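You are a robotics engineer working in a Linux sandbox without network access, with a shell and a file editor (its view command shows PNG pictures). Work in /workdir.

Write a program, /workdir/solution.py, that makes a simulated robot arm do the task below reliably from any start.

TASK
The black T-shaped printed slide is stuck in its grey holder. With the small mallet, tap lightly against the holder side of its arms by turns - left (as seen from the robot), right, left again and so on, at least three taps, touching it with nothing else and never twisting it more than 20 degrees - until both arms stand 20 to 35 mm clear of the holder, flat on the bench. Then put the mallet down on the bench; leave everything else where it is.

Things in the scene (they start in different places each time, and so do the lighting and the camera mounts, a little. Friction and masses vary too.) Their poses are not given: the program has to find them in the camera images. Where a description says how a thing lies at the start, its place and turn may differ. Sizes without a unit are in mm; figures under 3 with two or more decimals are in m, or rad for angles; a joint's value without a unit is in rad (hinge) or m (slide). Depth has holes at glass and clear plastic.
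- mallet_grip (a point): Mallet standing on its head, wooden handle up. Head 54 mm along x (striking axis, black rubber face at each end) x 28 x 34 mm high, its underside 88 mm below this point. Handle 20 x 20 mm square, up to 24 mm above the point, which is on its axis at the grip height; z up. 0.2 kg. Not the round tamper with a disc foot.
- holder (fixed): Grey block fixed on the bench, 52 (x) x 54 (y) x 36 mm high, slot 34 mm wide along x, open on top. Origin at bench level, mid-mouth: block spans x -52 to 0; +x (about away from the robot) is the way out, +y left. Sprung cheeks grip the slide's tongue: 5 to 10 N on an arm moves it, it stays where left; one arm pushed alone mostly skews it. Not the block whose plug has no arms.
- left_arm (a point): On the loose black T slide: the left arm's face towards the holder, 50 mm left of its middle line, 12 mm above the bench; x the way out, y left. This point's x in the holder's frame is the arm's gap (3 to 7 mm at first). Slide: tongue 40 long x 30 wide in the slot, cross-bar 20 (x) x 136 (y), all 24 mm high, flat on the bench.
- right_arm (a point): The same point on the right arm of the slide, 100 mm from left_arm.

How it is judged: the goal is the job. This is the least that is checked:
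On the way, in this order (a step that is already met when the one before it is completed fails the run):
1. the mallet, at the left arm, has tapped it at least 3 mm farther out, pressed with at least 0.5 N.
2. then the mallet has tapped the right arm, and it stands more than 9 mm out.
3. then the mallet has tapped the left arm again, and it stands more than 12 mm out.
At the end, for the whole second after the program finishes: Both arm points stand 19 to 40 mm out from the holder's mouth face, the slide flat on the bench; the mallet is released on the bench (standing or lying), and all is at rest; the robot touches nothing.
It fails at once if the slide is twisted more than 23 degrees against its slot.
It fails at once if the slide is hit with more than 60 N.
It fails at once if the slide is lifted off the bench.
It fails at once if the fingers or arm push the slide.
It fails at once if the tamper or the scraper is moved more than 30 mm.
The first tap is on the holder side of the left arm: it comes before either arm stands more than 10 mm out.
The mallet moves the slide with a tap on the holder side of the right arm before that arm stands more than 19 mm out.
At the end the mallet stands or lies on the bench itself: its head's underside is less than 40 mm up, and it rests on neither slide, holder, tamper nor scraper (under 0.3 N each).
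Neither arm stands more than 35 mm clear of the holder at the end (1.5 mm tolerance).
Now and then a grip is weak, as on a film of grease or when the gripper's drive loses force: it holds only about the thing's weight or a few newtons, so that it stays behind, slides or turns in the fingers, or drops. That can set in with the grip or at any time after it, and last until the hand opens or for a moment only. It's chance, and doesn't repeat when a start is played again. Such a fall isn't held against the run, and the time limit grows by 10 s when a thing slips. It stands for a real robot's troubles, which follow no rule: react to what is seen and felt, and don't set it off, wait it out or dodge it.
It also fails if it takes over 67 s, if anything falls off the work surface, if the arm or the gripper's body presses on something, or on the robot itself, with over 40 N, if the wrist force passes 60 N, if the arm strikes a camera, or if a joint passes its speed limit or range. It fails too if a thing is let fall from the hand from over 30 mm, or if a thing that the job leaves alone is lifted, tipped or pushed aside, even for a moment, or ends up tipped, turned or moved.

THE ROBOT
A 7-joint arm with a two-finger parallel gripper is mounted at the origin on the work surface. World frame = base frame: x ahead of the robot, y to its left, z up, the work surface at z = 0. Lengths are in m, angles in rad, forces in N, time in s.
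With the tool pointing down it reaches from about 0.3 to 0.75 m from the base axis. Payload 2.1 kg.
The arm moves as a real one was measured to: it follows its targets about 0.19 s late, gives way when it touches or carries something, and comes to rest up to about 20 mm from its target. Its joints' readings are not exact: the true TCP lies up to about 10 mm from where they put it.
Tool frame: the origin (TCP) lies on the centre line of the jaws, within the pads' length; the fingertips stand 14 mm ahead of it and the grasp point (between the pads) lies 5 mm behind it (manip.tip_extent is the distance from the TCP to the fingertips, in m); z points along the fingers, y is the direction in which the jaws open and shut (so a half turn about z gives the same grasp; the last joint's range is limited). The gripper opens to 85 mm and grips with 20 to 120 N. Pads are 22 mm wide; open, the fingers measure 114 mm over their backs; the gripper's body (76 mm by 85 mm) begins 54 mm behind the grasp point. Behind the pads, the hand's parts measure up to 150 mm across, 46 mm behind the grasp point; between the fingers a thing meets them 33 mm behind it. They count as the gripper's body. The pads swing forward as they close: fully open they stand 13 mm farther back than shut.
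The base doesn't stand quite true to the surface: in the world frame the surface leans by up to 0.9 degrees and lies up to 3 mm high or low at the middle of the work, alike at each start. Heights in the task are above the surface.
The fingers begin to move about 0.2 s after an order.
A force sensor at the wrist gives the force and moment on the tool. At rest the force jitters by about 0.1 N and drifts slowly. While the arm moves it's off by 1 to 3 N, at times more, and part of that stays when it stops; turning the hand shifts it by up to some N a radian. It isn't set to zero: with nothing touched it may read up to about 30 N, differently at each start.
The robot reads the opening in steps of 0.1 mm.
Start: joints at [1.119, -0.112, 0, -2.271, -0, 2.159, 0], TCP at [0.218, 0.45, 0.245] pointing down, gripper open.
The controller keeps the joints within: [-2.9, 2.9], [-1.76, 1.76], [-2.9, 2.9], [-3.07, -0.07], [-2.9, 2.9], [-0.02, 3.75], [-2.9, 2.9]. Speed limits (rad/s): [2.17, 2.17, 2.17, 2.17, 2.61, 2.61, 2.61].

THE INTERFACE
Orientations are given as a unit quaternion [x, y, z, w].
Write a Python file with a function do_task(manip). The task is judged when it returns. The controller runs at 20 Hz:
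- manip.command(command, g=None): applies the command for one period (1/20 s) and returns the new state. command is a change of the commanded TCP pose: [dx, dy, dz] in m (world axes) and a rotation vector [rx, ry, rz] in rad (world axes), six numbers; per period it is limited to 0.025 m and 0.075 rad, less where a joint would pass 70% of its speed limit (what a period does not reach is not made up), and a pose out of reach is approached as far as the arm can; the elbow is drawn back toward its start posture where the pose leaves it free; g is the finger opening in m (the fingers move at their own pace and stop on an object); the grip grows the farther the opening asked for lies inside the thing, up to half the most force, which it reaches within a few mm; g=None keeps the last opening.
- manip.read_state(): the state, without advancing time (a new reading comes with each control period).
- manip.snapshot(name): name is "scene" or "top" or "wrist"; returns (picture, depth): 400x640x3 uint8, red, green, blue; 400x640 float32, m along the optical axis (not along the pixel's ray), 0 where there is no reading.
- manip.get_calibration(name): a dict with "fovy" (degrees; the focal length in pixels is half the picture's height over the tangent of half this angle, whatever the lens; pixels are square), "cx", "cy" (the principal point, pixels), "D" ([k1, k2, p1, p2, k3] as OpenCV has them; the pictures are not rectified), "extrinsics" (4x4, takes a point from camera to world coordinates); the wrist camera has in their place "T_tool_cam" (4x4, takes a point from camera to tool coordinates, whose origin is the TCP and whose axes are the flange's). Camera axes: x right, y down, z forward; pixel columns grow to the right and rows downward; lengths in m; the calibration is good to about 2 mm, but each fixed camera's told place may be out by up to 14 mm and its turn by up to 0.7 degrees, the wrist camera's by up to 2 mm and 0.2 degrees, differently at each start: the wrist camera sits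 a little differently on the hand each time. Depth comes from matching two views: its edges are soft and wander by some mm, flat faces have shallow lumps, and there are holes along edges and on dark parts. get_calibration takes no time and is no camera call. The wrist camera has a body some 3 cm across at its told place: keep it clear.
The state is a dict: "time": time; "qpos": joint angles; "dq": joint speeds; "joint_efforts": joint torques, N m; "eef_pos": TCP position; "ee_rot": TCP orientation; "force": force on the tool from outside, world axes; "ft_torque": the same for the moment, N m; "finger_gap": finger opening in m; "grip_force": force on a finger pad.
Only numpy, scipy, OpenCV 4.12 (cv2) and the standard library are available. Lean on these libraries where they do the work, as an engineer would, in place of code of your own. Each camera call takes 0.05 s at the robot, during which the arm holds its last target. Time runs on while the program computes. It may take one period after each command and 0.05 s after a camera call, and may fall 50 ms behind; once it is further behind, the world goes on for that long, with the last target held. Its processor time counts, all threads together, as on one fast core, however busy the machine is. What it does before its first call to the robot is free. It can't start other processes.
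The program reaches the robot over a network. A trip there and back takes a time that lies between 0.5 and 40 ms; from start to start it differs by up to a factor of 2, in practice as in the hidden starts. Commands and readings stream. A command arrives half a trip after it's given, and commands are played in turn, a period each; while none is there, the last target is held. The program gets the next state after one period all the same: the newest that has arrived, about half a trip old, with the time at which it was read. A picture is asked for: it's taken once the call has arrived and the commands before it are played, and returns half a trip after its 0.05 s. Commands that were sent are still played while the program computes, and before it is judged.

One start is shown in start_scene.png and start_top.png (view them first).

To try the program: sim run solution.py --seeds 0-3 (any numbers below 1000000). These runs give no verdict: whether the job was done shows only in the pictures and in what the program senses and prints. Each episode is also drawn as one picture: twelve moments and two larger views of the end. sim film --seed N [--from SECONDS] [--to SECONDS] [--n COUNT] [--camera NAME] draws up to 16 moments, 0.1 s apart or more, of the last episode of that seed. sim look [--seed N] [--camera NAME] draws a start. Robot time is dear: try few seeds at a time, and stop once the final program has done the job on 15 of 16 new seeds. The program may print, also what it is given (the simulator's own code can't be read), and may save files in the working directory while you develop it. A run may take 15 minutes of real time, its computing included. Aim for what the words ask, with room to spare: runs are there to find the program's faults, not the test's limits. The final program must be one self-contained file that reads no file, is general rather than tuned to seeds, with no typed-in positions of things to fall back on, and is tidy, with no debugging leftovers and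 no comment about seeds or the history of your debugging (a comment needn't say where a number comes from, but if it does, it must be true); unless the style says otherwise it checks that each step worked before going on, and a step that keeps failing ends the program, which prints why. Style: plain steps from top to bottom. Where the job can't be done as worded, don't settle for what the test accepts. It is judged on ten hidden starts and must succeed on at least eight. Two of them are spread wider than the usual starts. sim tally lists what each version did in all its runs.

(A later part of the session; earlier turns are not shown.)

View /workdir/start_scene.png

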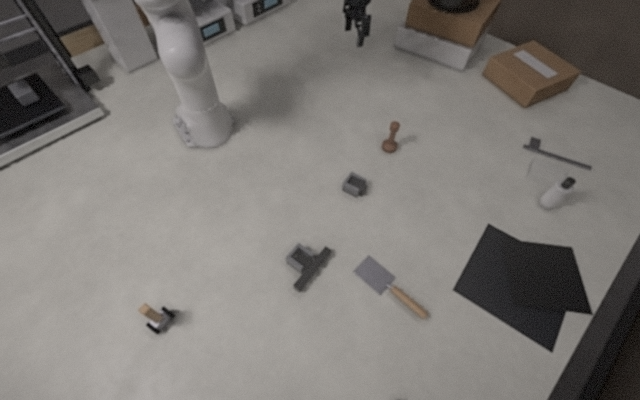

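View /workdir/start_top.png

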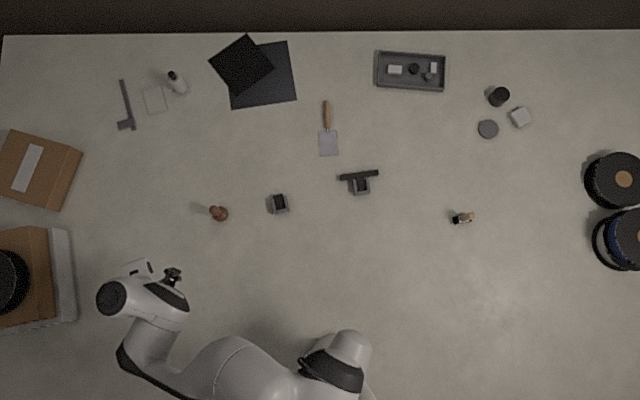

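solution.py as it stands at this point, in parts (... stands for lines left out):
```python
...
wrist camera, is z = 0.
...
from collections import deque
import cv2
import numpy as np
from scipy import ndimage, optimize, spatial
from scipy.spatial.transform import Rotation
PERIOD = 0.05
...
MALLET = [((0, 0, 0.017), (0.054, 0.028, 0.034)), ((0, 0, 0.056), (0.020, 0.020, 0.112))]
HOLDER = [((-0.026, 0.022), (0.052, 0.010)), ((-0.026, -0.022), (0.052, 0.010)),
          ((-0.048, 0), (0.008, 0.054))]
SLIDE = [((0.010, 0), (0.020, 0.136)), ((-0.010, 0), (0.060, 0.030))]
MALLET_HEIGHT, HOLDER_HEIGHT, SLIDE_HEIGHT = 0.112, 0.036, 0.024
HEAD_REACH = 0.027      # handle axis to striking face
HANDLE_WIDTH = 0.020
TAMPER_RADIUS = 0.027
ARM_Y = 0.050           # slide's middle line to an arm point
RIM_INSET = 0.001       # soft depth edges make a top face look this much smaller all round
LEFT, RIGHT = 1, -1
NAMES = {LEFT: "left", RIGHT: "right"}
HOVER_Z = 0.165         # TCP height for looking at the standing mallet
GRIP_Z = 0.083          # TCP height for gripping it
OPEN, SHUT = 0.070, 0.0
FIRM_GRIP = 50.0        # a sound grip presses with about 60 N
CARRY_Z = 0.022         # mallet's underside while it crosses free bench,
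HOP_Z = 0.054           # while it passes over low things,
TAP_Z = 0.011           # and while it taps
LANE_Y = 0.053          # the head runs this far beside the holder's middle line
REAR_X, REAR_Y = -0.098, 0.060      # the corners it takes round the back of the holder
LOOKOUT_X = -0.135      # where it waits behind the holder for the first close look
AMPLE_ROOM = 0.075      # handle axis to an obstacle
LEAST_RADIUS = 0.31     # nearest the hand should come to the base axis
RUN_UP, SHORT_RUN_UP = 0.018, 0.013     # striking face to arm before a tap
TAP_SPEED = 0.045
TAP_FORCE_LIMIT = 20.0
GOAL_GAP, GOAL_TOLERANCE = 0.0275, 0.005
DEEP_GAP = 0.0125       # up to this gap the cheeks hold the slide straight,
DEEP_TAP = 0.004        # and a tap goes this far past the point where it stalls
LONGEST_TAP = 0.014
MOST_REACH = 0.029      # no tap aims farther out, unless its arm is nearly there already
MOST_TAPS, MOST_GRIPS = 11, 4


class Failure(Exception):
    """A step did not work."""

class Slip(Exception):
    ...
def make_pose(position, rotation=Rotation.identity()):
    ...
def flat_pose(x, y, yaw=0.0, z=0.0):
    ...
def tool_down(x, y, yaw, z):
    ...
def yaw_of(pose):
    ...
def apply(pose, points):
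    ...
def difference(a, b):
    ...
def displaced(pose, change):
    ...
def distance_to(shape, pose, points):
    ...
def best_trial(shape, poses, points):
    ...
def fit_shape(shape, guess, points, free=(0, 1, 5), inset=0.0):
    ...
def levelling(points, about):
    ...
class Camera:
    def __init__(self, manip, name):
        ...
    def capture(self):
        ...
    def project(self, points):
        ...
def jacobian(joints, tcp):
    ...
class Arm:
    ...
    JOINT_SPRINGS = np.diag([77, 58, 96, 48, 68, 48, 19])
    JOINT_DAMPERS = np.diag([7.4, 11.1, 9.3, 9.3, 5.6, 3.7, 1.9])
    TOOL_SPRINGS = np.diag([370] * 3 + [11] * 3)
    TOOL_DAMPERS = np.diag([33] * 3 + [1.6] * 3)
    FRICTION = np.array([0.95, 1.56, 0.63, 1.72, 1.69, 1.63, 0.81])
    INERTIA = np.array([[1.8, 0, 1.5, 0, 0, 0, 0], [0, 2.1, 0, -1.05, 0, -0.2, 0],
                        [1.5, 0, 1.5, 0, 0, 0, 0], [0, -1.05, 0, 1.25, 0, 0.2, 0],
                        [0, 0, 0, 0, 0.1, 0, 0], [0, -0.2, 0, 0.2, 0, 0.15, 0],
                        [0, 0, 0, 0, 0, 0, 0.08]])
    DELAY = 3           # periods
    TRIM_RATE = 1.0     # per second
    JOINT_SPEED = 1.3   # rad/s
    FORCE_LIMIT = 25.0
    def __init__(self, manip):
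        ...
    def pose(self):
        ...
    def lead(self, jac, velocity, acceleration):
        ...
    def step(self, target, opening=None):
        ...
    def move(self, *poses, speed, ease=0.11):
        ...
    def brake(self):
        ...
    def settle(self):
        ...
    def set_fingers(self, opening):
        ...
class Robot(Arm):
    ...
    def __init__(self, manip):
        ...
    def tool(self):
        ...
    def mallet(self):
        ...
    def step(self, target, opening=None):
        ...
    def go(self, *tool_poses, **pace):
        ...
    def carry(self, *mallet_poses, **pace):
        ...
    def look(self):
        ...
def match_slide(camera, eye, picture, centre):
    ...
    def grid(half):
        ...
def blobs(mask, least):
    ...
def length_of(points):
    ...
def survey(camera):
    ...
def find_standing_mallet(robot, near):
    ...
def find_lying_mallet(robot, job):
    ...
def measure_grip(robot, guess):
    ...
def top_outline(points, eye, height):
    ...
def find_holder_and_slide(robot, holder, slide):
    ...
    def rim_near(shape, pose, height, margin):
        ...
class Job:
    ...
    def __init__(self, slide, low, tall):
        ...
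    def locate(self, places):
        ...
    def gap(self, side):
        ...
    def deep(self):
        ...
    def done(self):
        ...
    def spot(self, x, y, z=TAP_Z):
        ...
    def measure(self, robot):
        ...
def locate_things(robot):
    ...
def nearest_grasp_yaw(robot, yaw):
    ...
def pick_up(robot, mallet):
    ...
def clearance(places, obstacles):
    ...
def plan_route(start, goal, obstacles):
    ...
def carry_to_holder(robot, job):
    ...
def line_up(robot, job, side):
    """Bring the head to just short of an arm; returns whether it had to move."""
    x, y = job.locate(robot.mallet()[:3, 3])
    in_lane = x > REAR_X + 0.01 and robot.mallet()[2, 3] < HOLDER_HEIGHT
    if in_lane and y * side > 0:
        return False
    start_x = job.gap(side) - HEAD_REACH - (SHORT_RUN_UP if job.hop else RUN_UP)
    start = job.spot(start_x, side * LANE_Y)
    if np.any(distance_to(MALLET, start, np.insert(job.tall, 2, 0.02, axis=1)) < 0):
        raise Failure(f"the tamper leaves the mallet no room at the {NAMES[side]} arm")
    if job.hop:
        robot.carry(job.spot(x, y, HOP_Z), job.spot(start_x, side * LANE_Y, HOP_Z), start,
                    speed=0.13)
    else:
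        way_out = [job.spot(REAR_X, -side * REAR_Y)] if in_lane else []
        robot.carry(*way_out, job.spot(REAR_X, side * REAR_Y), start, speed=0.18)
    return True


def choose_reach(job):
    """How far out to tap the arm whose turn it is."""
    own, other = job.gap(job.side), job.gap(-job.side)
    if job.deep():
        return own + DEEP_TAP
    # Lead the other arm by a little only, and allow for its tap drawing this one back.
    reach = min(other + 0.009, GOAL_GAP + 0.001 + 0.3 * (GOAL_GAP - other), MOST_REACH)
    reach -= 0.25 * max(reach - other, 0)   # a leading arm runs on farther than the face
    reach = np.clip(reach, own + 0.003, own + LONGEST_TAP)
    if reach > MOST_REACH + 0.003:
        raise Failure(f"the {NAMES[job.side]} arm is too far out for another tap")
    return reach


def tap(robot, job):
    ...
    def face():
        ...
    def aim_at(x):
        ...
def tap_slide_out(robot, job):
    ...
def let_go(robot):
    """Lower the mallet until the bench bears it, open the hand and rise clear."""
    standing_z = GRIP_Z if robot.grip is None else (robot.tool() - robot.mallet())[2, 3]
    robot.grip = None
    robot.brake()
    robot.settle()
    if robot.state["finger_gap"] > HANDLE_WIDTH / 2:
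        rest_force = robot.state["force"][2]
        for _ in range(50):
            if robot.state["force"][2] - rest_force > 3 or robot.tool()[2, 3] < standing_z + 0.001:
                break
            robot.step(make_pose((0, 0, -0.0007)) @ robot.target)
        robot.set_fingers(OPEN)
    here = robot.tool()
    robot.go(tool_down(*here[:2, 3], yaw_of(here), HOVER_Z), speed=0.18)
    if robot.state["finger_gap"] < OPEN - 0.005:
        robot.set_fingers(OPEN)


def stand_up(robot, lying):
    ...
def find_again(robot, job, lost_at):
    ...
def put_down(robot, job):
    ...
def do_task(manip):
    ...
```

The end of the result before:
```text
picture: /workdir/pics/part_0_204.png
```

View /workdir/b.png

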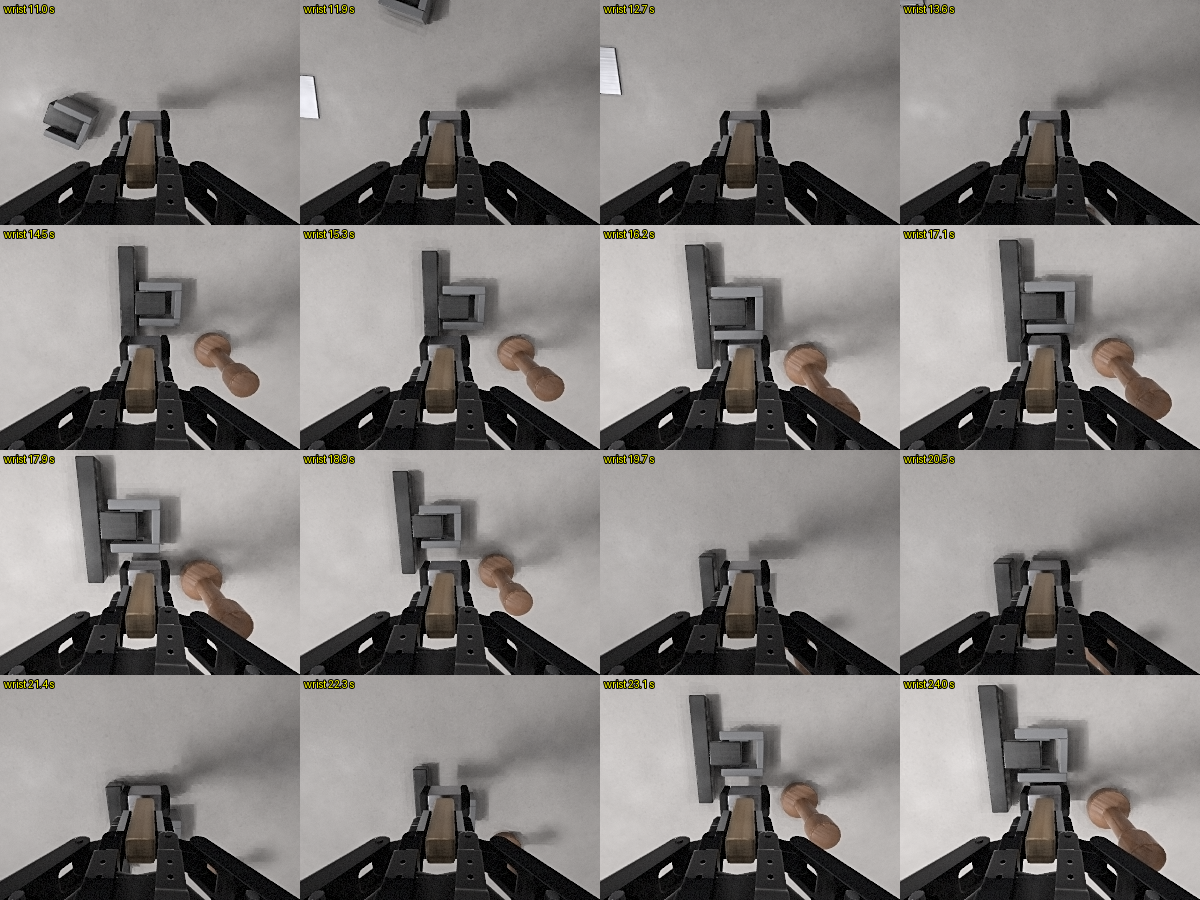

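```bash
cd /workdir; python3 - <<'E'
s=open('solution.py').read()
def rep(a,b):
    global s
    assert a in s,a
    s=s.replace(a,b)
rep("min(other + 0.009,","min(other + 0.011,")
rep('''        for _ in range(50):
            if robot.state["force"][2] - rest_force > 3 or robot.tool()[2, 3] < standing_z + 0.001:
                break
            robot.step(make_pose((0, 0, -0.0007)) @ robot.target)
''','''        for _ in range(70):
            to_go = robot.tool()[2, 3] - standing_z
            if to_go < 0.001 or robot.state["force"][2] - rest_force > 4.5:
                break
            robot.step(make_pose((0, 0, -np.clip(to_go / 15, 0.0007, 0.002))) @ robot.target)
''')
rep('''    start_x = job.gap(side)''','''    start_x = job.gap(side)''')
open('solution.py','w').write(s)
E
awk 'length>100' solution.py; python3 -m pyflakes solution.py 2>/dev/null; sim run solution.py --seeds 500-507 | grep -v "drawn\|printed"
```

```text
seed 500: ran (40.7 s, 0.17 s of it while the program computed)
  peaks (forces smoothed over 0.04 s; joint_speed as a share of its limit): {'wrist_N': 4.17, 'joint_speed': 0.48}
    The stroke did not move the left arm enough.
    Tap 1, left: the arms stand 8.9 and 8.7 mm out (this one stood at 3.0).
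    Tap 2, right: the arms stand 13.1 and 12.6 mm out (this one stood at 8.7).
    Tap 3, left: the arms stand 22.8 and 15.0 mm out (this one stood at 13.1).
    Tap 4, right: the arms stand 19.2 and 27.1 mm out (this one stood at 15.0).
    Tap 5, left: the arms stand 27.4 and 23.2 mm out (this one stood at 19.2).
    Done: the slide is out and the mallet stands on the bench.
seed 501: ran (45.22 s, 0.2 s of it while the program computed)
  peaks (forces smoothed over 0.04 s; joint_speed as a share of its limit): {'wrist_N': 7.51, 'joint_speed': 0.38}
    Tap 1, left: the arms stand 10.3 and 10.2 mm out (this one stood at 4.2).
    Tap 2, right: the arms stand 13.9 and 13.7 mm out (this one stood at 10.2).
    Tap 3, left: the arms stand 19.3 and 16.6 mm out (this one stood at 13.9).
    Tap 4, right: the arms stand 15.0 and 24.0 mm out (this one stood at 16.6).
    Tap 5, left: the arms stand 25.1 and 18.9 mm out (this one stood at 15.0).
    Tap 6, right: the arms stand 21.5 and 25.5 mm out (this one stood at 18.9).
    Tap 7, left: the arms stand 26.3 and 22.7 mm out (this one stood at 21.5).
    Done: the slide is out and the mallet stands on the bench.
seed 502: ran (41.99 s, 0.23 s of it while the program computed)
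  peaks (forces smoothed over 0.04 s; joint_speed as a share of its limit): {'wrist_N': 7.31, 'joint_speed': 0.59}
    Tap 1, left: the arms stand 6.6 and 7.5 mm out (this one stood at 3.2).
    Tap 2, right: the arms stand 12.3 and 12.1 mm out (this one stood at 7.5).
    Tap 3, left: the arms stand 16.9 and 14.4 mm out (this one stood at 12.3).
    Tap 4, right: the arms stand 15.2 and 24.8 mm out (this one stood at 14.4).
    Tap 5, left: the arms stand 25.0 and 19.4 mm out (this one stood at 15.2).
    Tap 6, right: the arms stand 22.6 and 25.1 mm out (this one stood at 19.4).
    Done: the slide is out and the mallet stands on the bench.
seed 503: ran (41.11 s, 0.26 s of it while the program computed)
  peaks (forces smoothed over 0.04 s; joint_speed as a share of its limit): {'wrist_N': 8.33, 'joint_speed': 0.54}
    Tap 1, left: the arms stand 8.4 and 7.9 mm out (this one stood at 4.0).
    Tap 2, right: the arms stand 12.6 and 13.2 mm out (this one stood at 7.9).
    Tap 3, left: the arms stand 23.1 and 16.2 mm out (this one stood at 12.6).
    Tap 4, right: the arms stand 18.2 and 25.2 mm out (this one stood at 16.2).
    Tap 5, left: the arms stand 26.9 and 21.0 mm out (this one stood at 18.2).
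    Tap 6, right: the arms stand 24.2 and 26.5 mm out (this one stood at 21.0).
    Done: the slide is out and the mallet stands on the bench.
seed 504: ran (56.64 s, 0.22 s of it while the program computed)
  peaks (forces smoothed over 0.04 s; joint_speed as a share of its limit): {'wrist_N': 6.99, 'joint_speed': 0.52}
    Tap 1, left: the arms stand 7.5 and 8.1 mm out (this one stood at 3.8).
    Tap 2, right: the arms stand 11.9 and 12.7 mm out (this one stood at 8.1).
    Tap 3, left: the arms stand 15.6 and 16.1 mm out (this one stood at 11.9).
    Tap 4, right: the arms stand 11.1 and 24.8 mm out (this one stood at 16.1).
    Tap 5, left: the arms stand 23.3 and 18.9 mm out (this one stood at 11.1).
    Taking a new grip at 37.2 s: the head has moved in the wrist camera's view.
    Tap 6, right: the arms stand 20.0 and 27.2 mm out (this one stood at 18.9).
    Tap 7, left: the arms stand 26.0 and 22.7 mm out (this one stood at 18.0).
    Done: the slide is out and the mallet stands on the bench.
seed 505: ran (41.07 s, 0.23 s of it while the program computed)
  peaks (forces smoothed over 0.04 s; joint_speed as a share of its limit): {'wrist_N': 6.26, 'joint_speed': 0.41}
    Tap 1, left: the arms stand 8.5 and 8.4 mm out (this one stood at 3.6).
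    Tap 2, right: the arms stand 13.5 and 13.3 mm out (this one stood at 8.4).
    Tap 3, left: the arms stand 21.8 and 12.1 mm out (this one stood at 13.5).
    Tap 4, right: the arms stand 16.9 and 26.2 mm out (this one stood at 12.1).
    Tap 5, left: the arms stand 26.5 and 21.1 mm out (this one stood at 16.9).
    Tap 6, right: the arms stand 24.3 and 26.1 mm out (this one stood at 21.1).
    Done: the slide is out and the mallet stands on the bench.
seed 506: ran (43.29 s, 0.15 s of it while the program computed)
  peaks (forces smoothed over 0.04 s; joint_speed as a share of its limit): {'wrist_N': 6.28, 'joint_speed': 0.6}
    Tap 1, left: the arms stand 8.9 and 9.3 mm out (this one stood at 3.5).
    Tap 2, right: the arms stand 11.8 and 11.0 mm out (this one stood at 9.3).
    Tap 3, left: the arms stand 16.2 and 16.7 mm out (this one stood at 11.8).
    Tap 4, right: the arms stand 18.3 and 19.4 mm out (this one stood at 16.7).
    Tap 5, left: the arms stand 27.1 and 16.7 mm out (this one stood at 18.3).
    Tap 6, right: the arms stand 21.5 and 27.9 mm out (this one stood at 16.7).
    Tap 7, left: the arms stand 28.4 and 24.0 mm out (this one stood at 21.5).
    Done: the slide is out and the mallet stands on the bench.
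seed 507: ran (52.66 s, 0.42 s of it while the program computed)
  peaks (forces smoothed over 0.04 s; joint_speed as a share of its limit): {'wrist_N': 7.36, 'joint_speed': 0.47}
    Tap 1, left: the arms stand 7.9 and 8.1 mm out (this one stood at 2.9).
    Tap 2, right: the arms stand 10.3 and 10.9 mm out (this one stood at 8.1).
    Tap 3, left: the arms stand 14.4 and 11.7 mm out (this one stood at 10.3).
    Tap 4, right: the arms stand 11.0 and 20.1 mm out (this one stood at 11.7).
    Tap 5, left: the arms stand 24.5 and 16.0 mm out (this one stood at 11.0).
    Tap 6, right: the arms stand 20.1 and 24.7 mm out (this one stood at 16.0).
    Tap 7, left: the arms stand 25.2 and 22.3 mm out (this one stood at 20.1).
    Tap 8, right: the arms stand 23.6 and 25.3 mm out (this one stood at 22.3).
    Done: the slide is out and the mallet stands on the bench.
8 run
```

```bash
cd /workdir; sed -i 's/^DEEP_TAP = 0.004 /DEEP_TAP = 0.005 /; s/^MOST_REACH = 0.029  /MOST_REACH = 0.0305 /' solution.py; grep -n "^DEEP_TAP\|^MOST_REACH" solution.py;  sim film --seed 504 --from 32.5 --to 44 --n 16 --camera wrist | tee f.txt; cp $(grep -o '/workdir[^ ]*png' f.txt) b.png; sim run solution.py --seeds 600-607 | grep -v "drawn\|printed"
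```

View /workdir/b.png

```text
48:DEEP_TAP = 0.005        # and a tap goes this far past the point where it stalls
50:MOST_REACH = 0.0305     # no tap aims farther out, unless its arm is nearly there already
picture: /workdir/pics/part_1_504.png
seed 600: ran (35.22 s, 0.19 s of it while the program computed)
  peaks (forces smoothed over 0.04 s; joint_speed as a share of its limit): {'wrist_N': 5.07, 'joint_speed': 0.51}
    Tap 1, left: the arms stand 9.6 and 10.5 mm out (this one stood at 4.6).
    Tap 2, right: the arms stand 13.0 and 16.6 mm out (this one stood at 10.5).
    Tap 3, left: the arms stand 25.3 and 18.2 mm out (this one stood at 13.0).
    Tap 4, right: the arms stand 21.2 and 25.9 mm out (this one stood at 18.2).
    Tap 5, left: the arms stand 26.8 and 23.1 mm out (this one stood at 21.2).
    Done: the slide is out and the mallet stands on the bench.
seed 601: ran (35.12 s, 0.2 s of it while the program computed)
  peaks (forces smoothed over 0.04 s; joint_speed as a share of its limit): {'wrist_N': 3.75, 'joint_speed': 0.42}
    Tap 1, left: the arms stand 12.8 and 13.0 mm out (this one stood at 5.5).
    Tap 2, right: the arms stand 18.3 and 19.1 mm out (this one stood at 13.0).
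    Tap 3, left: the arms stand 29.6 and 14.2 mm out (this one stood at 18.3).
    Tap 4, right: the arms stand 22.9 and 27.9 mm out (this one stood at 14.2).
    Done: the slide is out and the mallet stands on the bench.
seed 602: ran (35.17 s, 0.29 s of it while the program computed)
  peaks (forces smoothed over 0.04 s; joint_speed as a share of its limit): {'wrist_N': 8.01, 'joint_speed': 0.45}
    Tap 1, left: the arms stand 9.4 and 9.4 mm out (this one stood at 3.4).
    Tap 2, right: the arms stand 14.2 and 16.6 mm out (this one stood at 9.4).
    Tap 3, left: the arms stand 24.0 and 13.5 mm out (this one stood at 14.2).
    Tap 4, right: the arms stand 19.7 and 27.5 mm out (this one stood at 13.5).
    Tap 5, left: the arms stand 27.1 and 24.0 mm out (this one stood at 19.7).
    Done: the slide is out and the mallet stands on the bench.
seed 603: ran (42.07 s, 0.31 s of it while the program computed)
  peaks (forces smoothed over 0.04 s; joint_speed as a share of its limit): {'wrist_N': 7.18, 'joint_speed': 0.57}
    Tap 1, left: the arms stand 8.2 and 8.6 mm out (this one stood at 3.4).
    Tap 2, right: the arms stand 10.9 and 11.7 mm out (this one stood at 8.6).
    Tap 3, left: the arms stand 17.8 and 14.0 mm out (this one stood at 10.9).
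    Tap 4, right: the arms stand 13.7 and 22.6 mm out (this one stood at 14.0).
    Tap 5, left: the arms stand 28.1 and 17.5 mm out (this one stood at 13.7).
    Tap 6, right: the arms stand 22.7 and 28.2 mm out (this one stood at 17.5).
    Done: the slide is out and the mallet stands on the bench.
seed 604: ran (40.61 s, 0.16 s of it while the program computed)
  peaks (forces smoothed over 0.04 s; joint_speed as a share of its limit): {'wrist_N': 4.34, 'joint_speed': 0.38}
    Tap 1, left: the arms stand 13.1 and 13.4 mm out (this one stood at 6.0).
    Tap 2, right: the arms stand 14.9 and 22.0 mm out (this one stood at 13.4).
    Tap 3, left: the arms stand 31.5 and 18.5 mm out (this one stood at 14.9).
    Tap 4, right: the arms stand 26.9 and 28.5 mm out (this one stood at 18.5).
    Done: the slide is out and the mallet stands on the bench.
seed 605: ran (39.88 s, 0.13 s of it while the program computed)
  peaks (forces smoothed over 0.04 s; joint_speed as a share of its limit): {'wrist_N': 7.09, 'joint_speed': 0.42}
    Tap 1, left: the arms stand 8.6 and 8.8 mm out (this one stood at 2.0).
    Tap 2, right: the arms stand 15.1 and 14.6 mm out (this one stood at 8.8).
    Tap 3, left: the arms stand 24.0 and 17.3 mm out (this one stood at 15.1).
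    Tap 4, right: the arms stand 18.8 and 25.4 mm out (this one stood at 17.3).
    Tap 5, left: the arms stand 26.7 and 21.1 mm out (this one stood at 18.8).
    Tap 6, right: the arms stand 24.2 and 26.7 mm out (this one stood at 21.1).
    Done: the slide is out and the mallet stands on the bench.
seed 606: ran (34.39 s, 0.25 s of it while the program computed)
  peaks (forces smoothed over 0.04 s; joint_speed as a share of its limit): {'wrist_N': 8.04, 'joint_speed': 0.35}
    Tap 1, left: the arms stand 10.8 and 11.3 mm out (this one stood at 5.7).
    Tap 2, right: the arms stand 14.1 and 19.0 mm out (this one stood at 11.3).
    Tap 3, left: the arms stand 27.3 and 16.4 mm out (this one stood at 14.1).
    Tap 4, right: the arms stand 23.0 and 26.3 mm out (this one stood at 16.4).
    Done: the slide is out and the mallet stands on the bench.
seed 607: ran (36.75 s, 0.14 s of it while the program computed)
  peaks (forces smoothed over 0.04 s; joint_speed as a share of its limit): {'wrist_N': 5.76, 'joint_speed': 0.36}
    Tap 1, left: the arms stand 12.0 and 12.0 mm out (this one stood at 4.6).
    Tap 2, right: the arms stand 16.0 and 17.7 mm out (this one stood at 12.0).
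    Tap 3, left: the arms stand 26.7 and 17.2 mm out (this one stood at 16.0).
    Tap 4, right: the arms stand 21.8 and 26.0 mm out (this one stood at 17.2).
    Tap 5, left: the arms stand 26.9 and 23.3 mm out (this one stood at 21.8).
    Done: the slide is out and the mallet stands on the bench.
8 run
```

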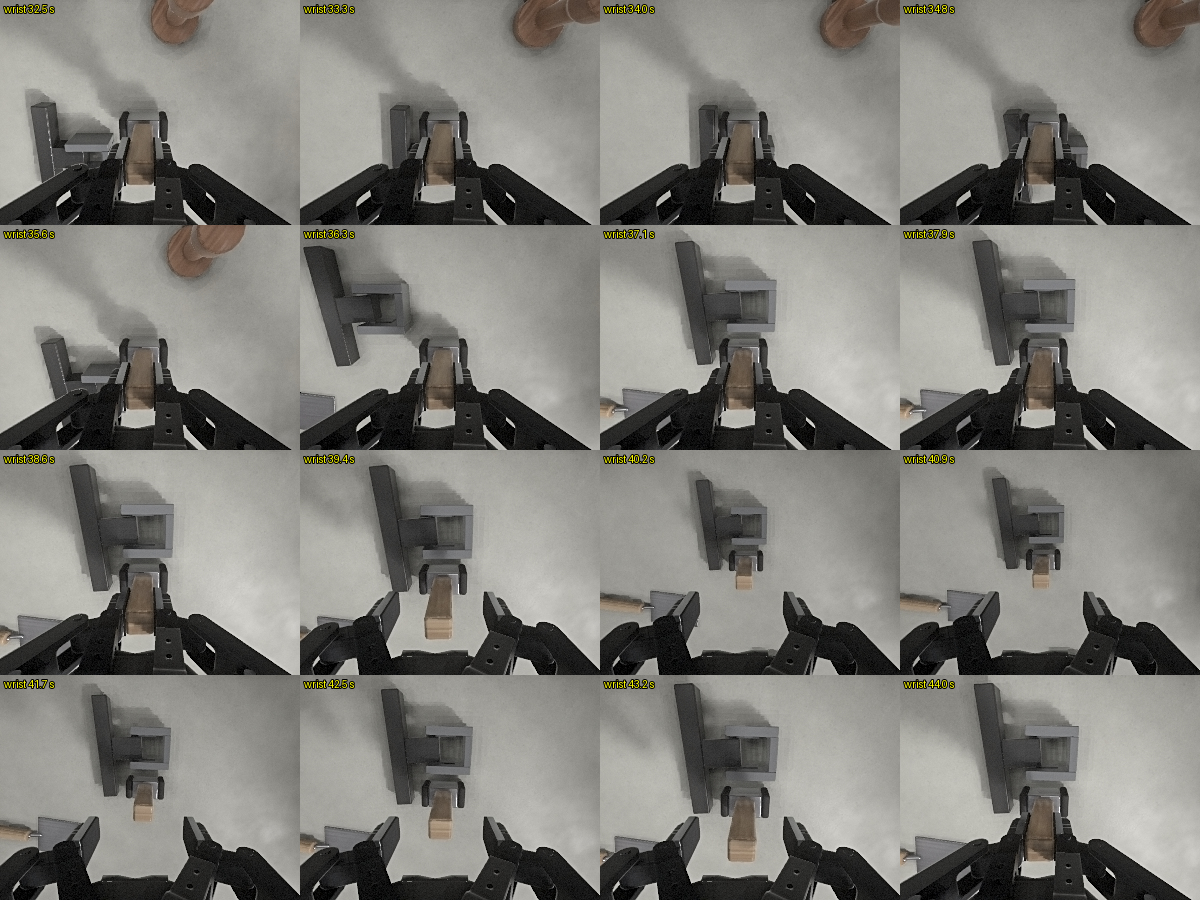

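```bash
cd /workdir; sim run solution.py --seeds 608-615 | grep -v "drawn\|printed"; python3 - <<'E'
import cv2,glob,os,numpy as np
for k,rng in enumerate((range(600,608),range(608,616))):
    t=[]
    for s in rng:
        im=cv2.imread(max(glob.glob('pics/film_*_%d.png'%s),key=os.path.getmtime))
        a,b=im[0:225,0:300],im[450:675,900:1200];d=np.clip(cv2.absdiff(cv2.blur(a,(2,2)),cv2.blur(b,(2,2))).astype(int)*4,0,255).astype('u1')
        t.append(np.hstack([a,d,cv2.resize(im[675:,:600],(300,225))]))
    cv2.imwrite('ab'[k]+'.png',np.hstack([np.vstack(t[:4]),np.vstack(t[4:])]))
E
sim tally | tail -8
```

View /workdir/a.png

View /workdir/b.png

```text
seed 608: ran (42.35 s, 0.3 s of it while the program computed)
  peaks (forces smoothed over 0.04 s; joint_speed as a share of its limit): {'wrist_N': 8.02, 'joint_speed': 0.4}
    Tap 1, left: the arms stand 11.3 and 10.4 mm out (this one stood at 3.8).
    Tap 2, right: the arms stand 15.8 and 17.5 mm out (this one stood at 10.4).
    Tap 3, left: the arms stand 25.4 and 16.2 mm out (this one stood at 15.8).
    Tap 4, right: the arms stand 20.7 and 25.3 mm out (this one stood at 16.2).
    Tap 5, left: the arms stand 26.8 and 22.1 mm out (this one stood at 20.7).
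    Tap 6, right: the arms stand 23.9 and 26.8 mm out (this one stood at 22.1).
    Done: the slide is out and the mallet stands on the bench.
seed 609: ran (36.08 s, 0.21 s of it while the program computed)
  peaks (forces smoothed over 0.04 s; joint_speed as a share of its limit): {'wrist_N': 9.78, 'joint_speed': 0.42}
    Tap 1, left: the arms stand 12.6 and 12.7 mm out (this one stood at 5.9).
    Tap 2, right: the arms stand 14.2 and 22.0 mm out (this one stood at 12.7).
    Tap 3, left: the arms stand 28.8 and 19.1 mm out (this one stood at 14.2).
    Tap 4, right: the arms stand 25.3 and 26.6 mm out (this one stood at 19.1).
    Done: the slide is out and the mallet stands on the bench.
seed 610: ran (43.55 s, 0.25 s of it while the program computed)
  peaks (forces smoothed over 0.04 s; joint_speed as a share of its limit): {'wrist_N': 6.71, 'joint_speed': 0.36}
    Taking a new grip at 8.0 s: the fingers are 20 mm apart and press with 12 N.
    Tap 1, left: the arms stand 9.6 and 9.4 mm out (this one stood at 3.2).
    Tap 2, right: the arms stand 14.1 and 15.1 mm out (this one stood at 9.4).
    Tap 3, left: the arms stand 25.9 and 16.7 mm out (this one stood at 14.1).
    Tap 4, right: the arms stand 20.7 and 27.2 mm out (this one stood at 16.7).
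    Tap 5, left: the arms stand 27.2 and 23.5 mm out (this one stood at 20.7).
    Done: the slide is out and the mallet stands on the bench.
seed 611: ran (34.89 s, 0.25 s of it while the program computed)
  peaks (forces smoothed over 0.04 s; joint_speed as a share of its limit): {'wrist_N': 4.99, 'joint_speed': 0.52}
    Tap 1, left: the arms stand 9.8 and 10.4 mm out (this one stood at 3.1).
    Tap 2, right: the arms stand 13.1 and 14.0 mm out (this one stood at 10.4).
    Tap 3, left: the arms stand 24.6 and 15.1 mm out (this one stood at 13.1).
    Tap 4, right: the arms stand 18.7 and 26.6 mm out (this one stood at 15.1).
    Tap 5, left: the arms stand 26.1 and 22.5 mm out (this one stood at 18.7).
    Done: the slide is out and the mallet stands on the bench.
seed 612: ran (36.54 s, 0.17 s of it while the program computed)
  peaks (forces smoothed over 0.04 s; joint_speed as a share of its limit): {'wrist_N': 4.75, 'joint_speed': 0.5}
    Tap 1, left: the arms stand 8.4 and 9.3 mm out (this one stood at 1.8).
    Tap 2, right: the arms stand 15.8 and 16.3 mm out (this one stood at 9.3).
    Tap 3, left: the arms stand 25.7 and 18.3 mm out (this one stood at 15.8).
    Tap 4, right: the arms stand 20.5 and 29.2 mm out (this one stood at 18.3).
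    Tap 5, left: the arms stand 28.0 and 25.2 mm out (this one stood at 20.5).
    Done: the slide is out and the mallet stands on the bench.
seed 613: ran (62.08 s, 0.17 s of it while the program computed)
  peaks (forces smoothed over 0.04 s; joint_speed as a share of its limit): {'wrist_N': 5.58, 'joint_speed': 0.41}
    Tap 1, left: the arms stand 6.3 and 6.8 mm out (this one stood at 1.2).
    Tap 2, right: the arms stand 10.2 and 11.2 mm out (this one stood at 6.8).
    Tap 3, left: the arms stand 15.6 and 13.0 mm out (this one stood at 10.2).
    Taking a new grip at 29.2 s: the head has moved in the wrist camera's view.
    Taking a new grip at 36.0 s: the fingers are 20 mm apart and press with 38 N.
    Tap 4, right: the arms stand 9.6 and 24.5 mm out (this one stood at 13.0).
    Tap 5, left: the arms stand 20.6 and 18.0 mm out (this one stood at 8.9).
    Tap 6, right: the arms stand 17.9 and 29.3 mm out (this one stood at 18.0).
    Tap 7, left: the arms stand 26.5 and 24.9 mm out (this one stood at 17.9).
    Done: the slide is out and the mallet stands on the bench.
seed 614: ran (34.88 s, 0.27 s of it while the program computed)
  peaks (forces smoothed over 0.04 s; joint_speed as a share of its limit): {'wrist_N': 6.99, 'joint_speed': 0.52}
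    Tap 1, left: the arms stand 8.0 and 8.0 mm out (this one stood at 2.7).
    Tap 2, right: the arms stand 13.0 and 14.1 mm out (this one stood at 8.0).
    Tap 3, left: the arms stand 21.9 and 13.1 mm out (this one stood at 13.0).
    Tap 4, right: the arms stand 18.7 and 28.7 mm out (this one stood at 13.1).
    Tap 5, left: the arms stand 27.7 and 24.0 mm out (this one stood at 18.7).
    Done: the slide is out and the mallet stands on the bench.
seed 615: ran (39.58 s, 0.24 s of it while the program computed)
  peaks (forces smoothed over 0.04 s; joint_speed as a share of its limit): {'wrist_N': 9.1, 'joint_speed': 0.51}
    Taking a new grip at 6.3 s: the fingers are 20 mm apart and press with 23 N.
    Tap 1, left: the arms stand 9.7 and 9.3 mm out (this one stood at 2.9).
    Tap 2, right: the arms stand 12.9 and 13.8 mm out (this one stood at 9.3).
    Tap 3, left: the arms stand 23.6 and 13.9 mm out (this one stood at 12.9).
    Tap 4, right: the arms stand 18.0 and 27.1 mm out (this one stood at 13.9).
    Tap 5, left: the arms stand 26.4 and 23.1 mm out (this one stood at 18.0).
    Done: the slide is out and the mallet stands on the bench.
8 run
version 13, inj_d.py: 1 runs, on seeds 17; peak wrist force 8 N, highest fall 6 mm, largest shift of a thing to be left alone 0 mm
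version 14, fb.py: 2 runs, on seeds 18-19; peak wrist force 2 N, highest fall 0 mm, largest shift of a thing to be left alone 0 mm
version 15, solution.py: 8 runs, on seeds 100-107; peak wrist force 10 N, highest fall 0 mm, largest shift of a thing to be left alone 0 mm
version 16, dev.py: 2 runs, on seeds 104-105; peak wrist force 6 N, highest fall 0 mm, largest shift of a thing to be left alone 0 mm
version 17, solution.py: 8 runs, on seeds 200-207; peak wrist force 9 N, highest fall 0 mm, largest shift of a thing to be left alone 29 mm
version 18, solution.py: 4 runs, on seeds 204,335,337,364; peak wrist force 9 N, highest fall 0 mm, largest shift of a thing to be left alone 0 mm
version 19, solution.py: 8 runs, on seeds 500-507; peak wrist force 8 N, highest fall 0 mm, largest shift of a thing to be left alone 0 mm
version 20, solution.py as it stands: 16 runs, on seeds 600-615; peak wrist force 10 N, highest fall 0 mm, largest shift of a thing to be left alone 0 mm
```

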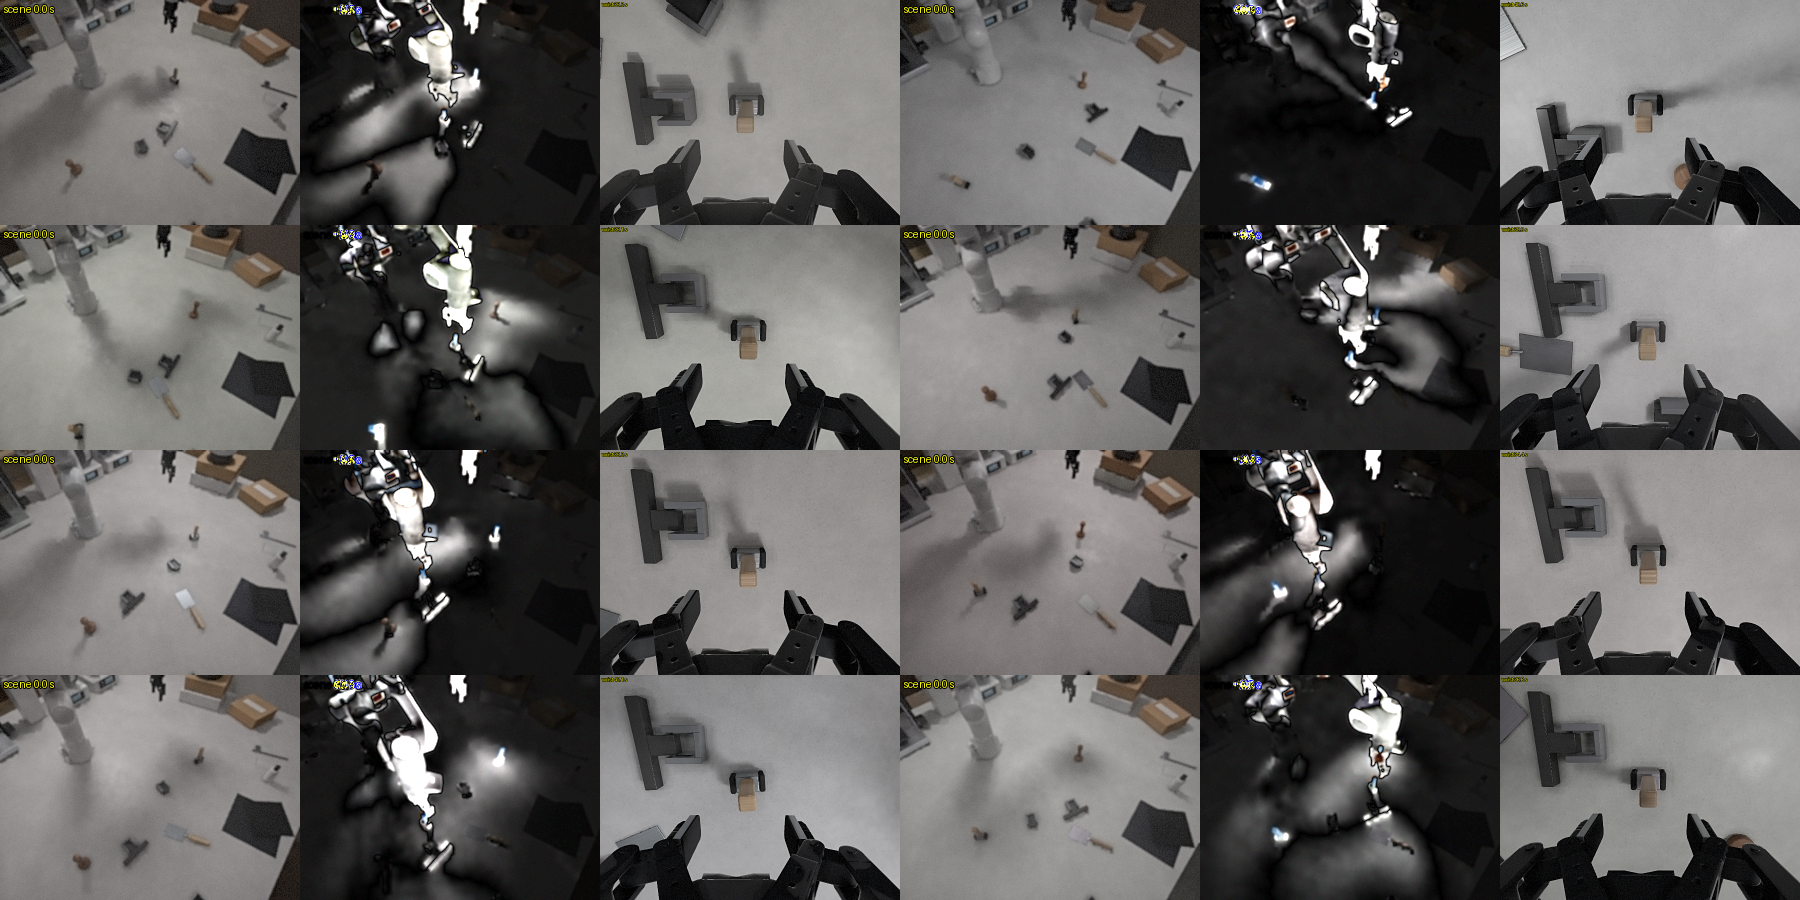

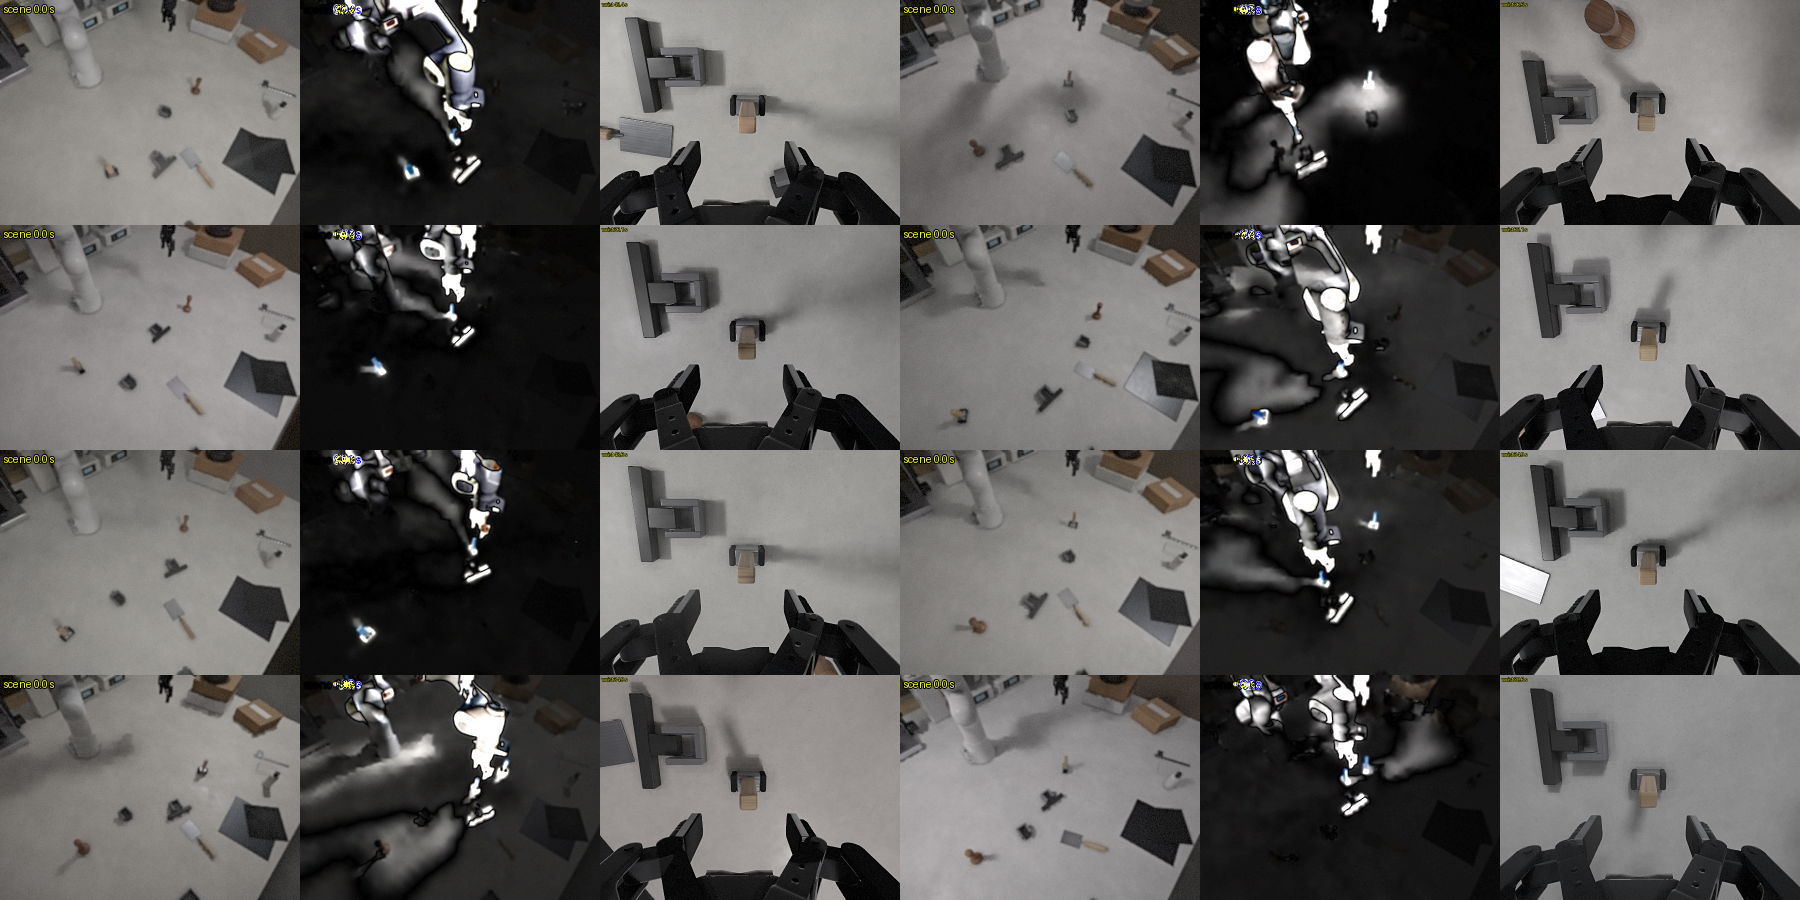

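```bash
cd /workdir; sim tally | head -14; grep -nic "dbg\|seed\|open(\|pickle" solution.py; wc -l solution.py; grep -n "^import\|^from" solution.py
```

```text
versions 1-8: 23 runs
version 9, inj_c.py: 1 runs, on seeds 14; peak wrist force 8 N, highest fall 1 mm, largest shift of a thing to be left alone 0 mm
version 10, inj_d.py: 1 runs, on seeds 15; peak wrist force 5 N, highest fall 4 mm, largest shift of a thing to be left alone 0 mm
version 11, inj_b.py: 1 runs, on seeds 13; peak wrist force 8 N, highest fall 0 mm, largest shift of a thing to be left alone 0 mm
version 12, inj_b.py: 1 runs, on seeds 16; peak wrist force 9 N, highest fall 3 mm, largest shift of a thing to be left alone 0 mm
version 13, inj_d.py: 1 runs, on seeds 17; peak wrist force 8 N, highest fall 6 mm, largest shift of a thing to be left alone 0 mm
version 14, fb.py: 2 runs, on seeds 18-19; peak wrist force 2 N, highest fall 0 mm, largest shift of a thing to be left alone 0 mm
version 15, solution.py: 8 runs, on seeds 100-107; peak wrist force 10 N, highest fall 0 mm, largest shift of a thing to be left alone 0 mm
version 16, dev.py: 2 runs, on seeds 104-105; peak wrist force 6 N, highest fall 0 mm, largest shift of a thing to be left alone 0 mm
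version 17, solution.py: 8 runs, on seeds 200-207; peak wrist force 9 N, highest fall 0 mm, largest shift of a thing to be left alone 29 mm
version 18, solution.py: 4 runs, on seeds 204,335,337,364; peak wrist force 9 N, highest fall 0 mm, largest shift of a thing to be left alone 0 mm
version 19, solution.py: 8 runs, on seeds 500-507; peak wrist force 8 N, highest fall 0 mm, largest shift of a thing to be left alone 0 mm
version 20, solution.py as it stands: 16 runs, on seeds 600-615; peak wrist force 10 N, highest fall 0 mm, largest shift of a thing to be left alone 0 mm
0
839 solution.py
7:from collections import deque
9:import cv2
10:import numpy as np
11:from scipy import ndimage, optimize, spatial
12:from scipy.spatial.transform import Rotation
```

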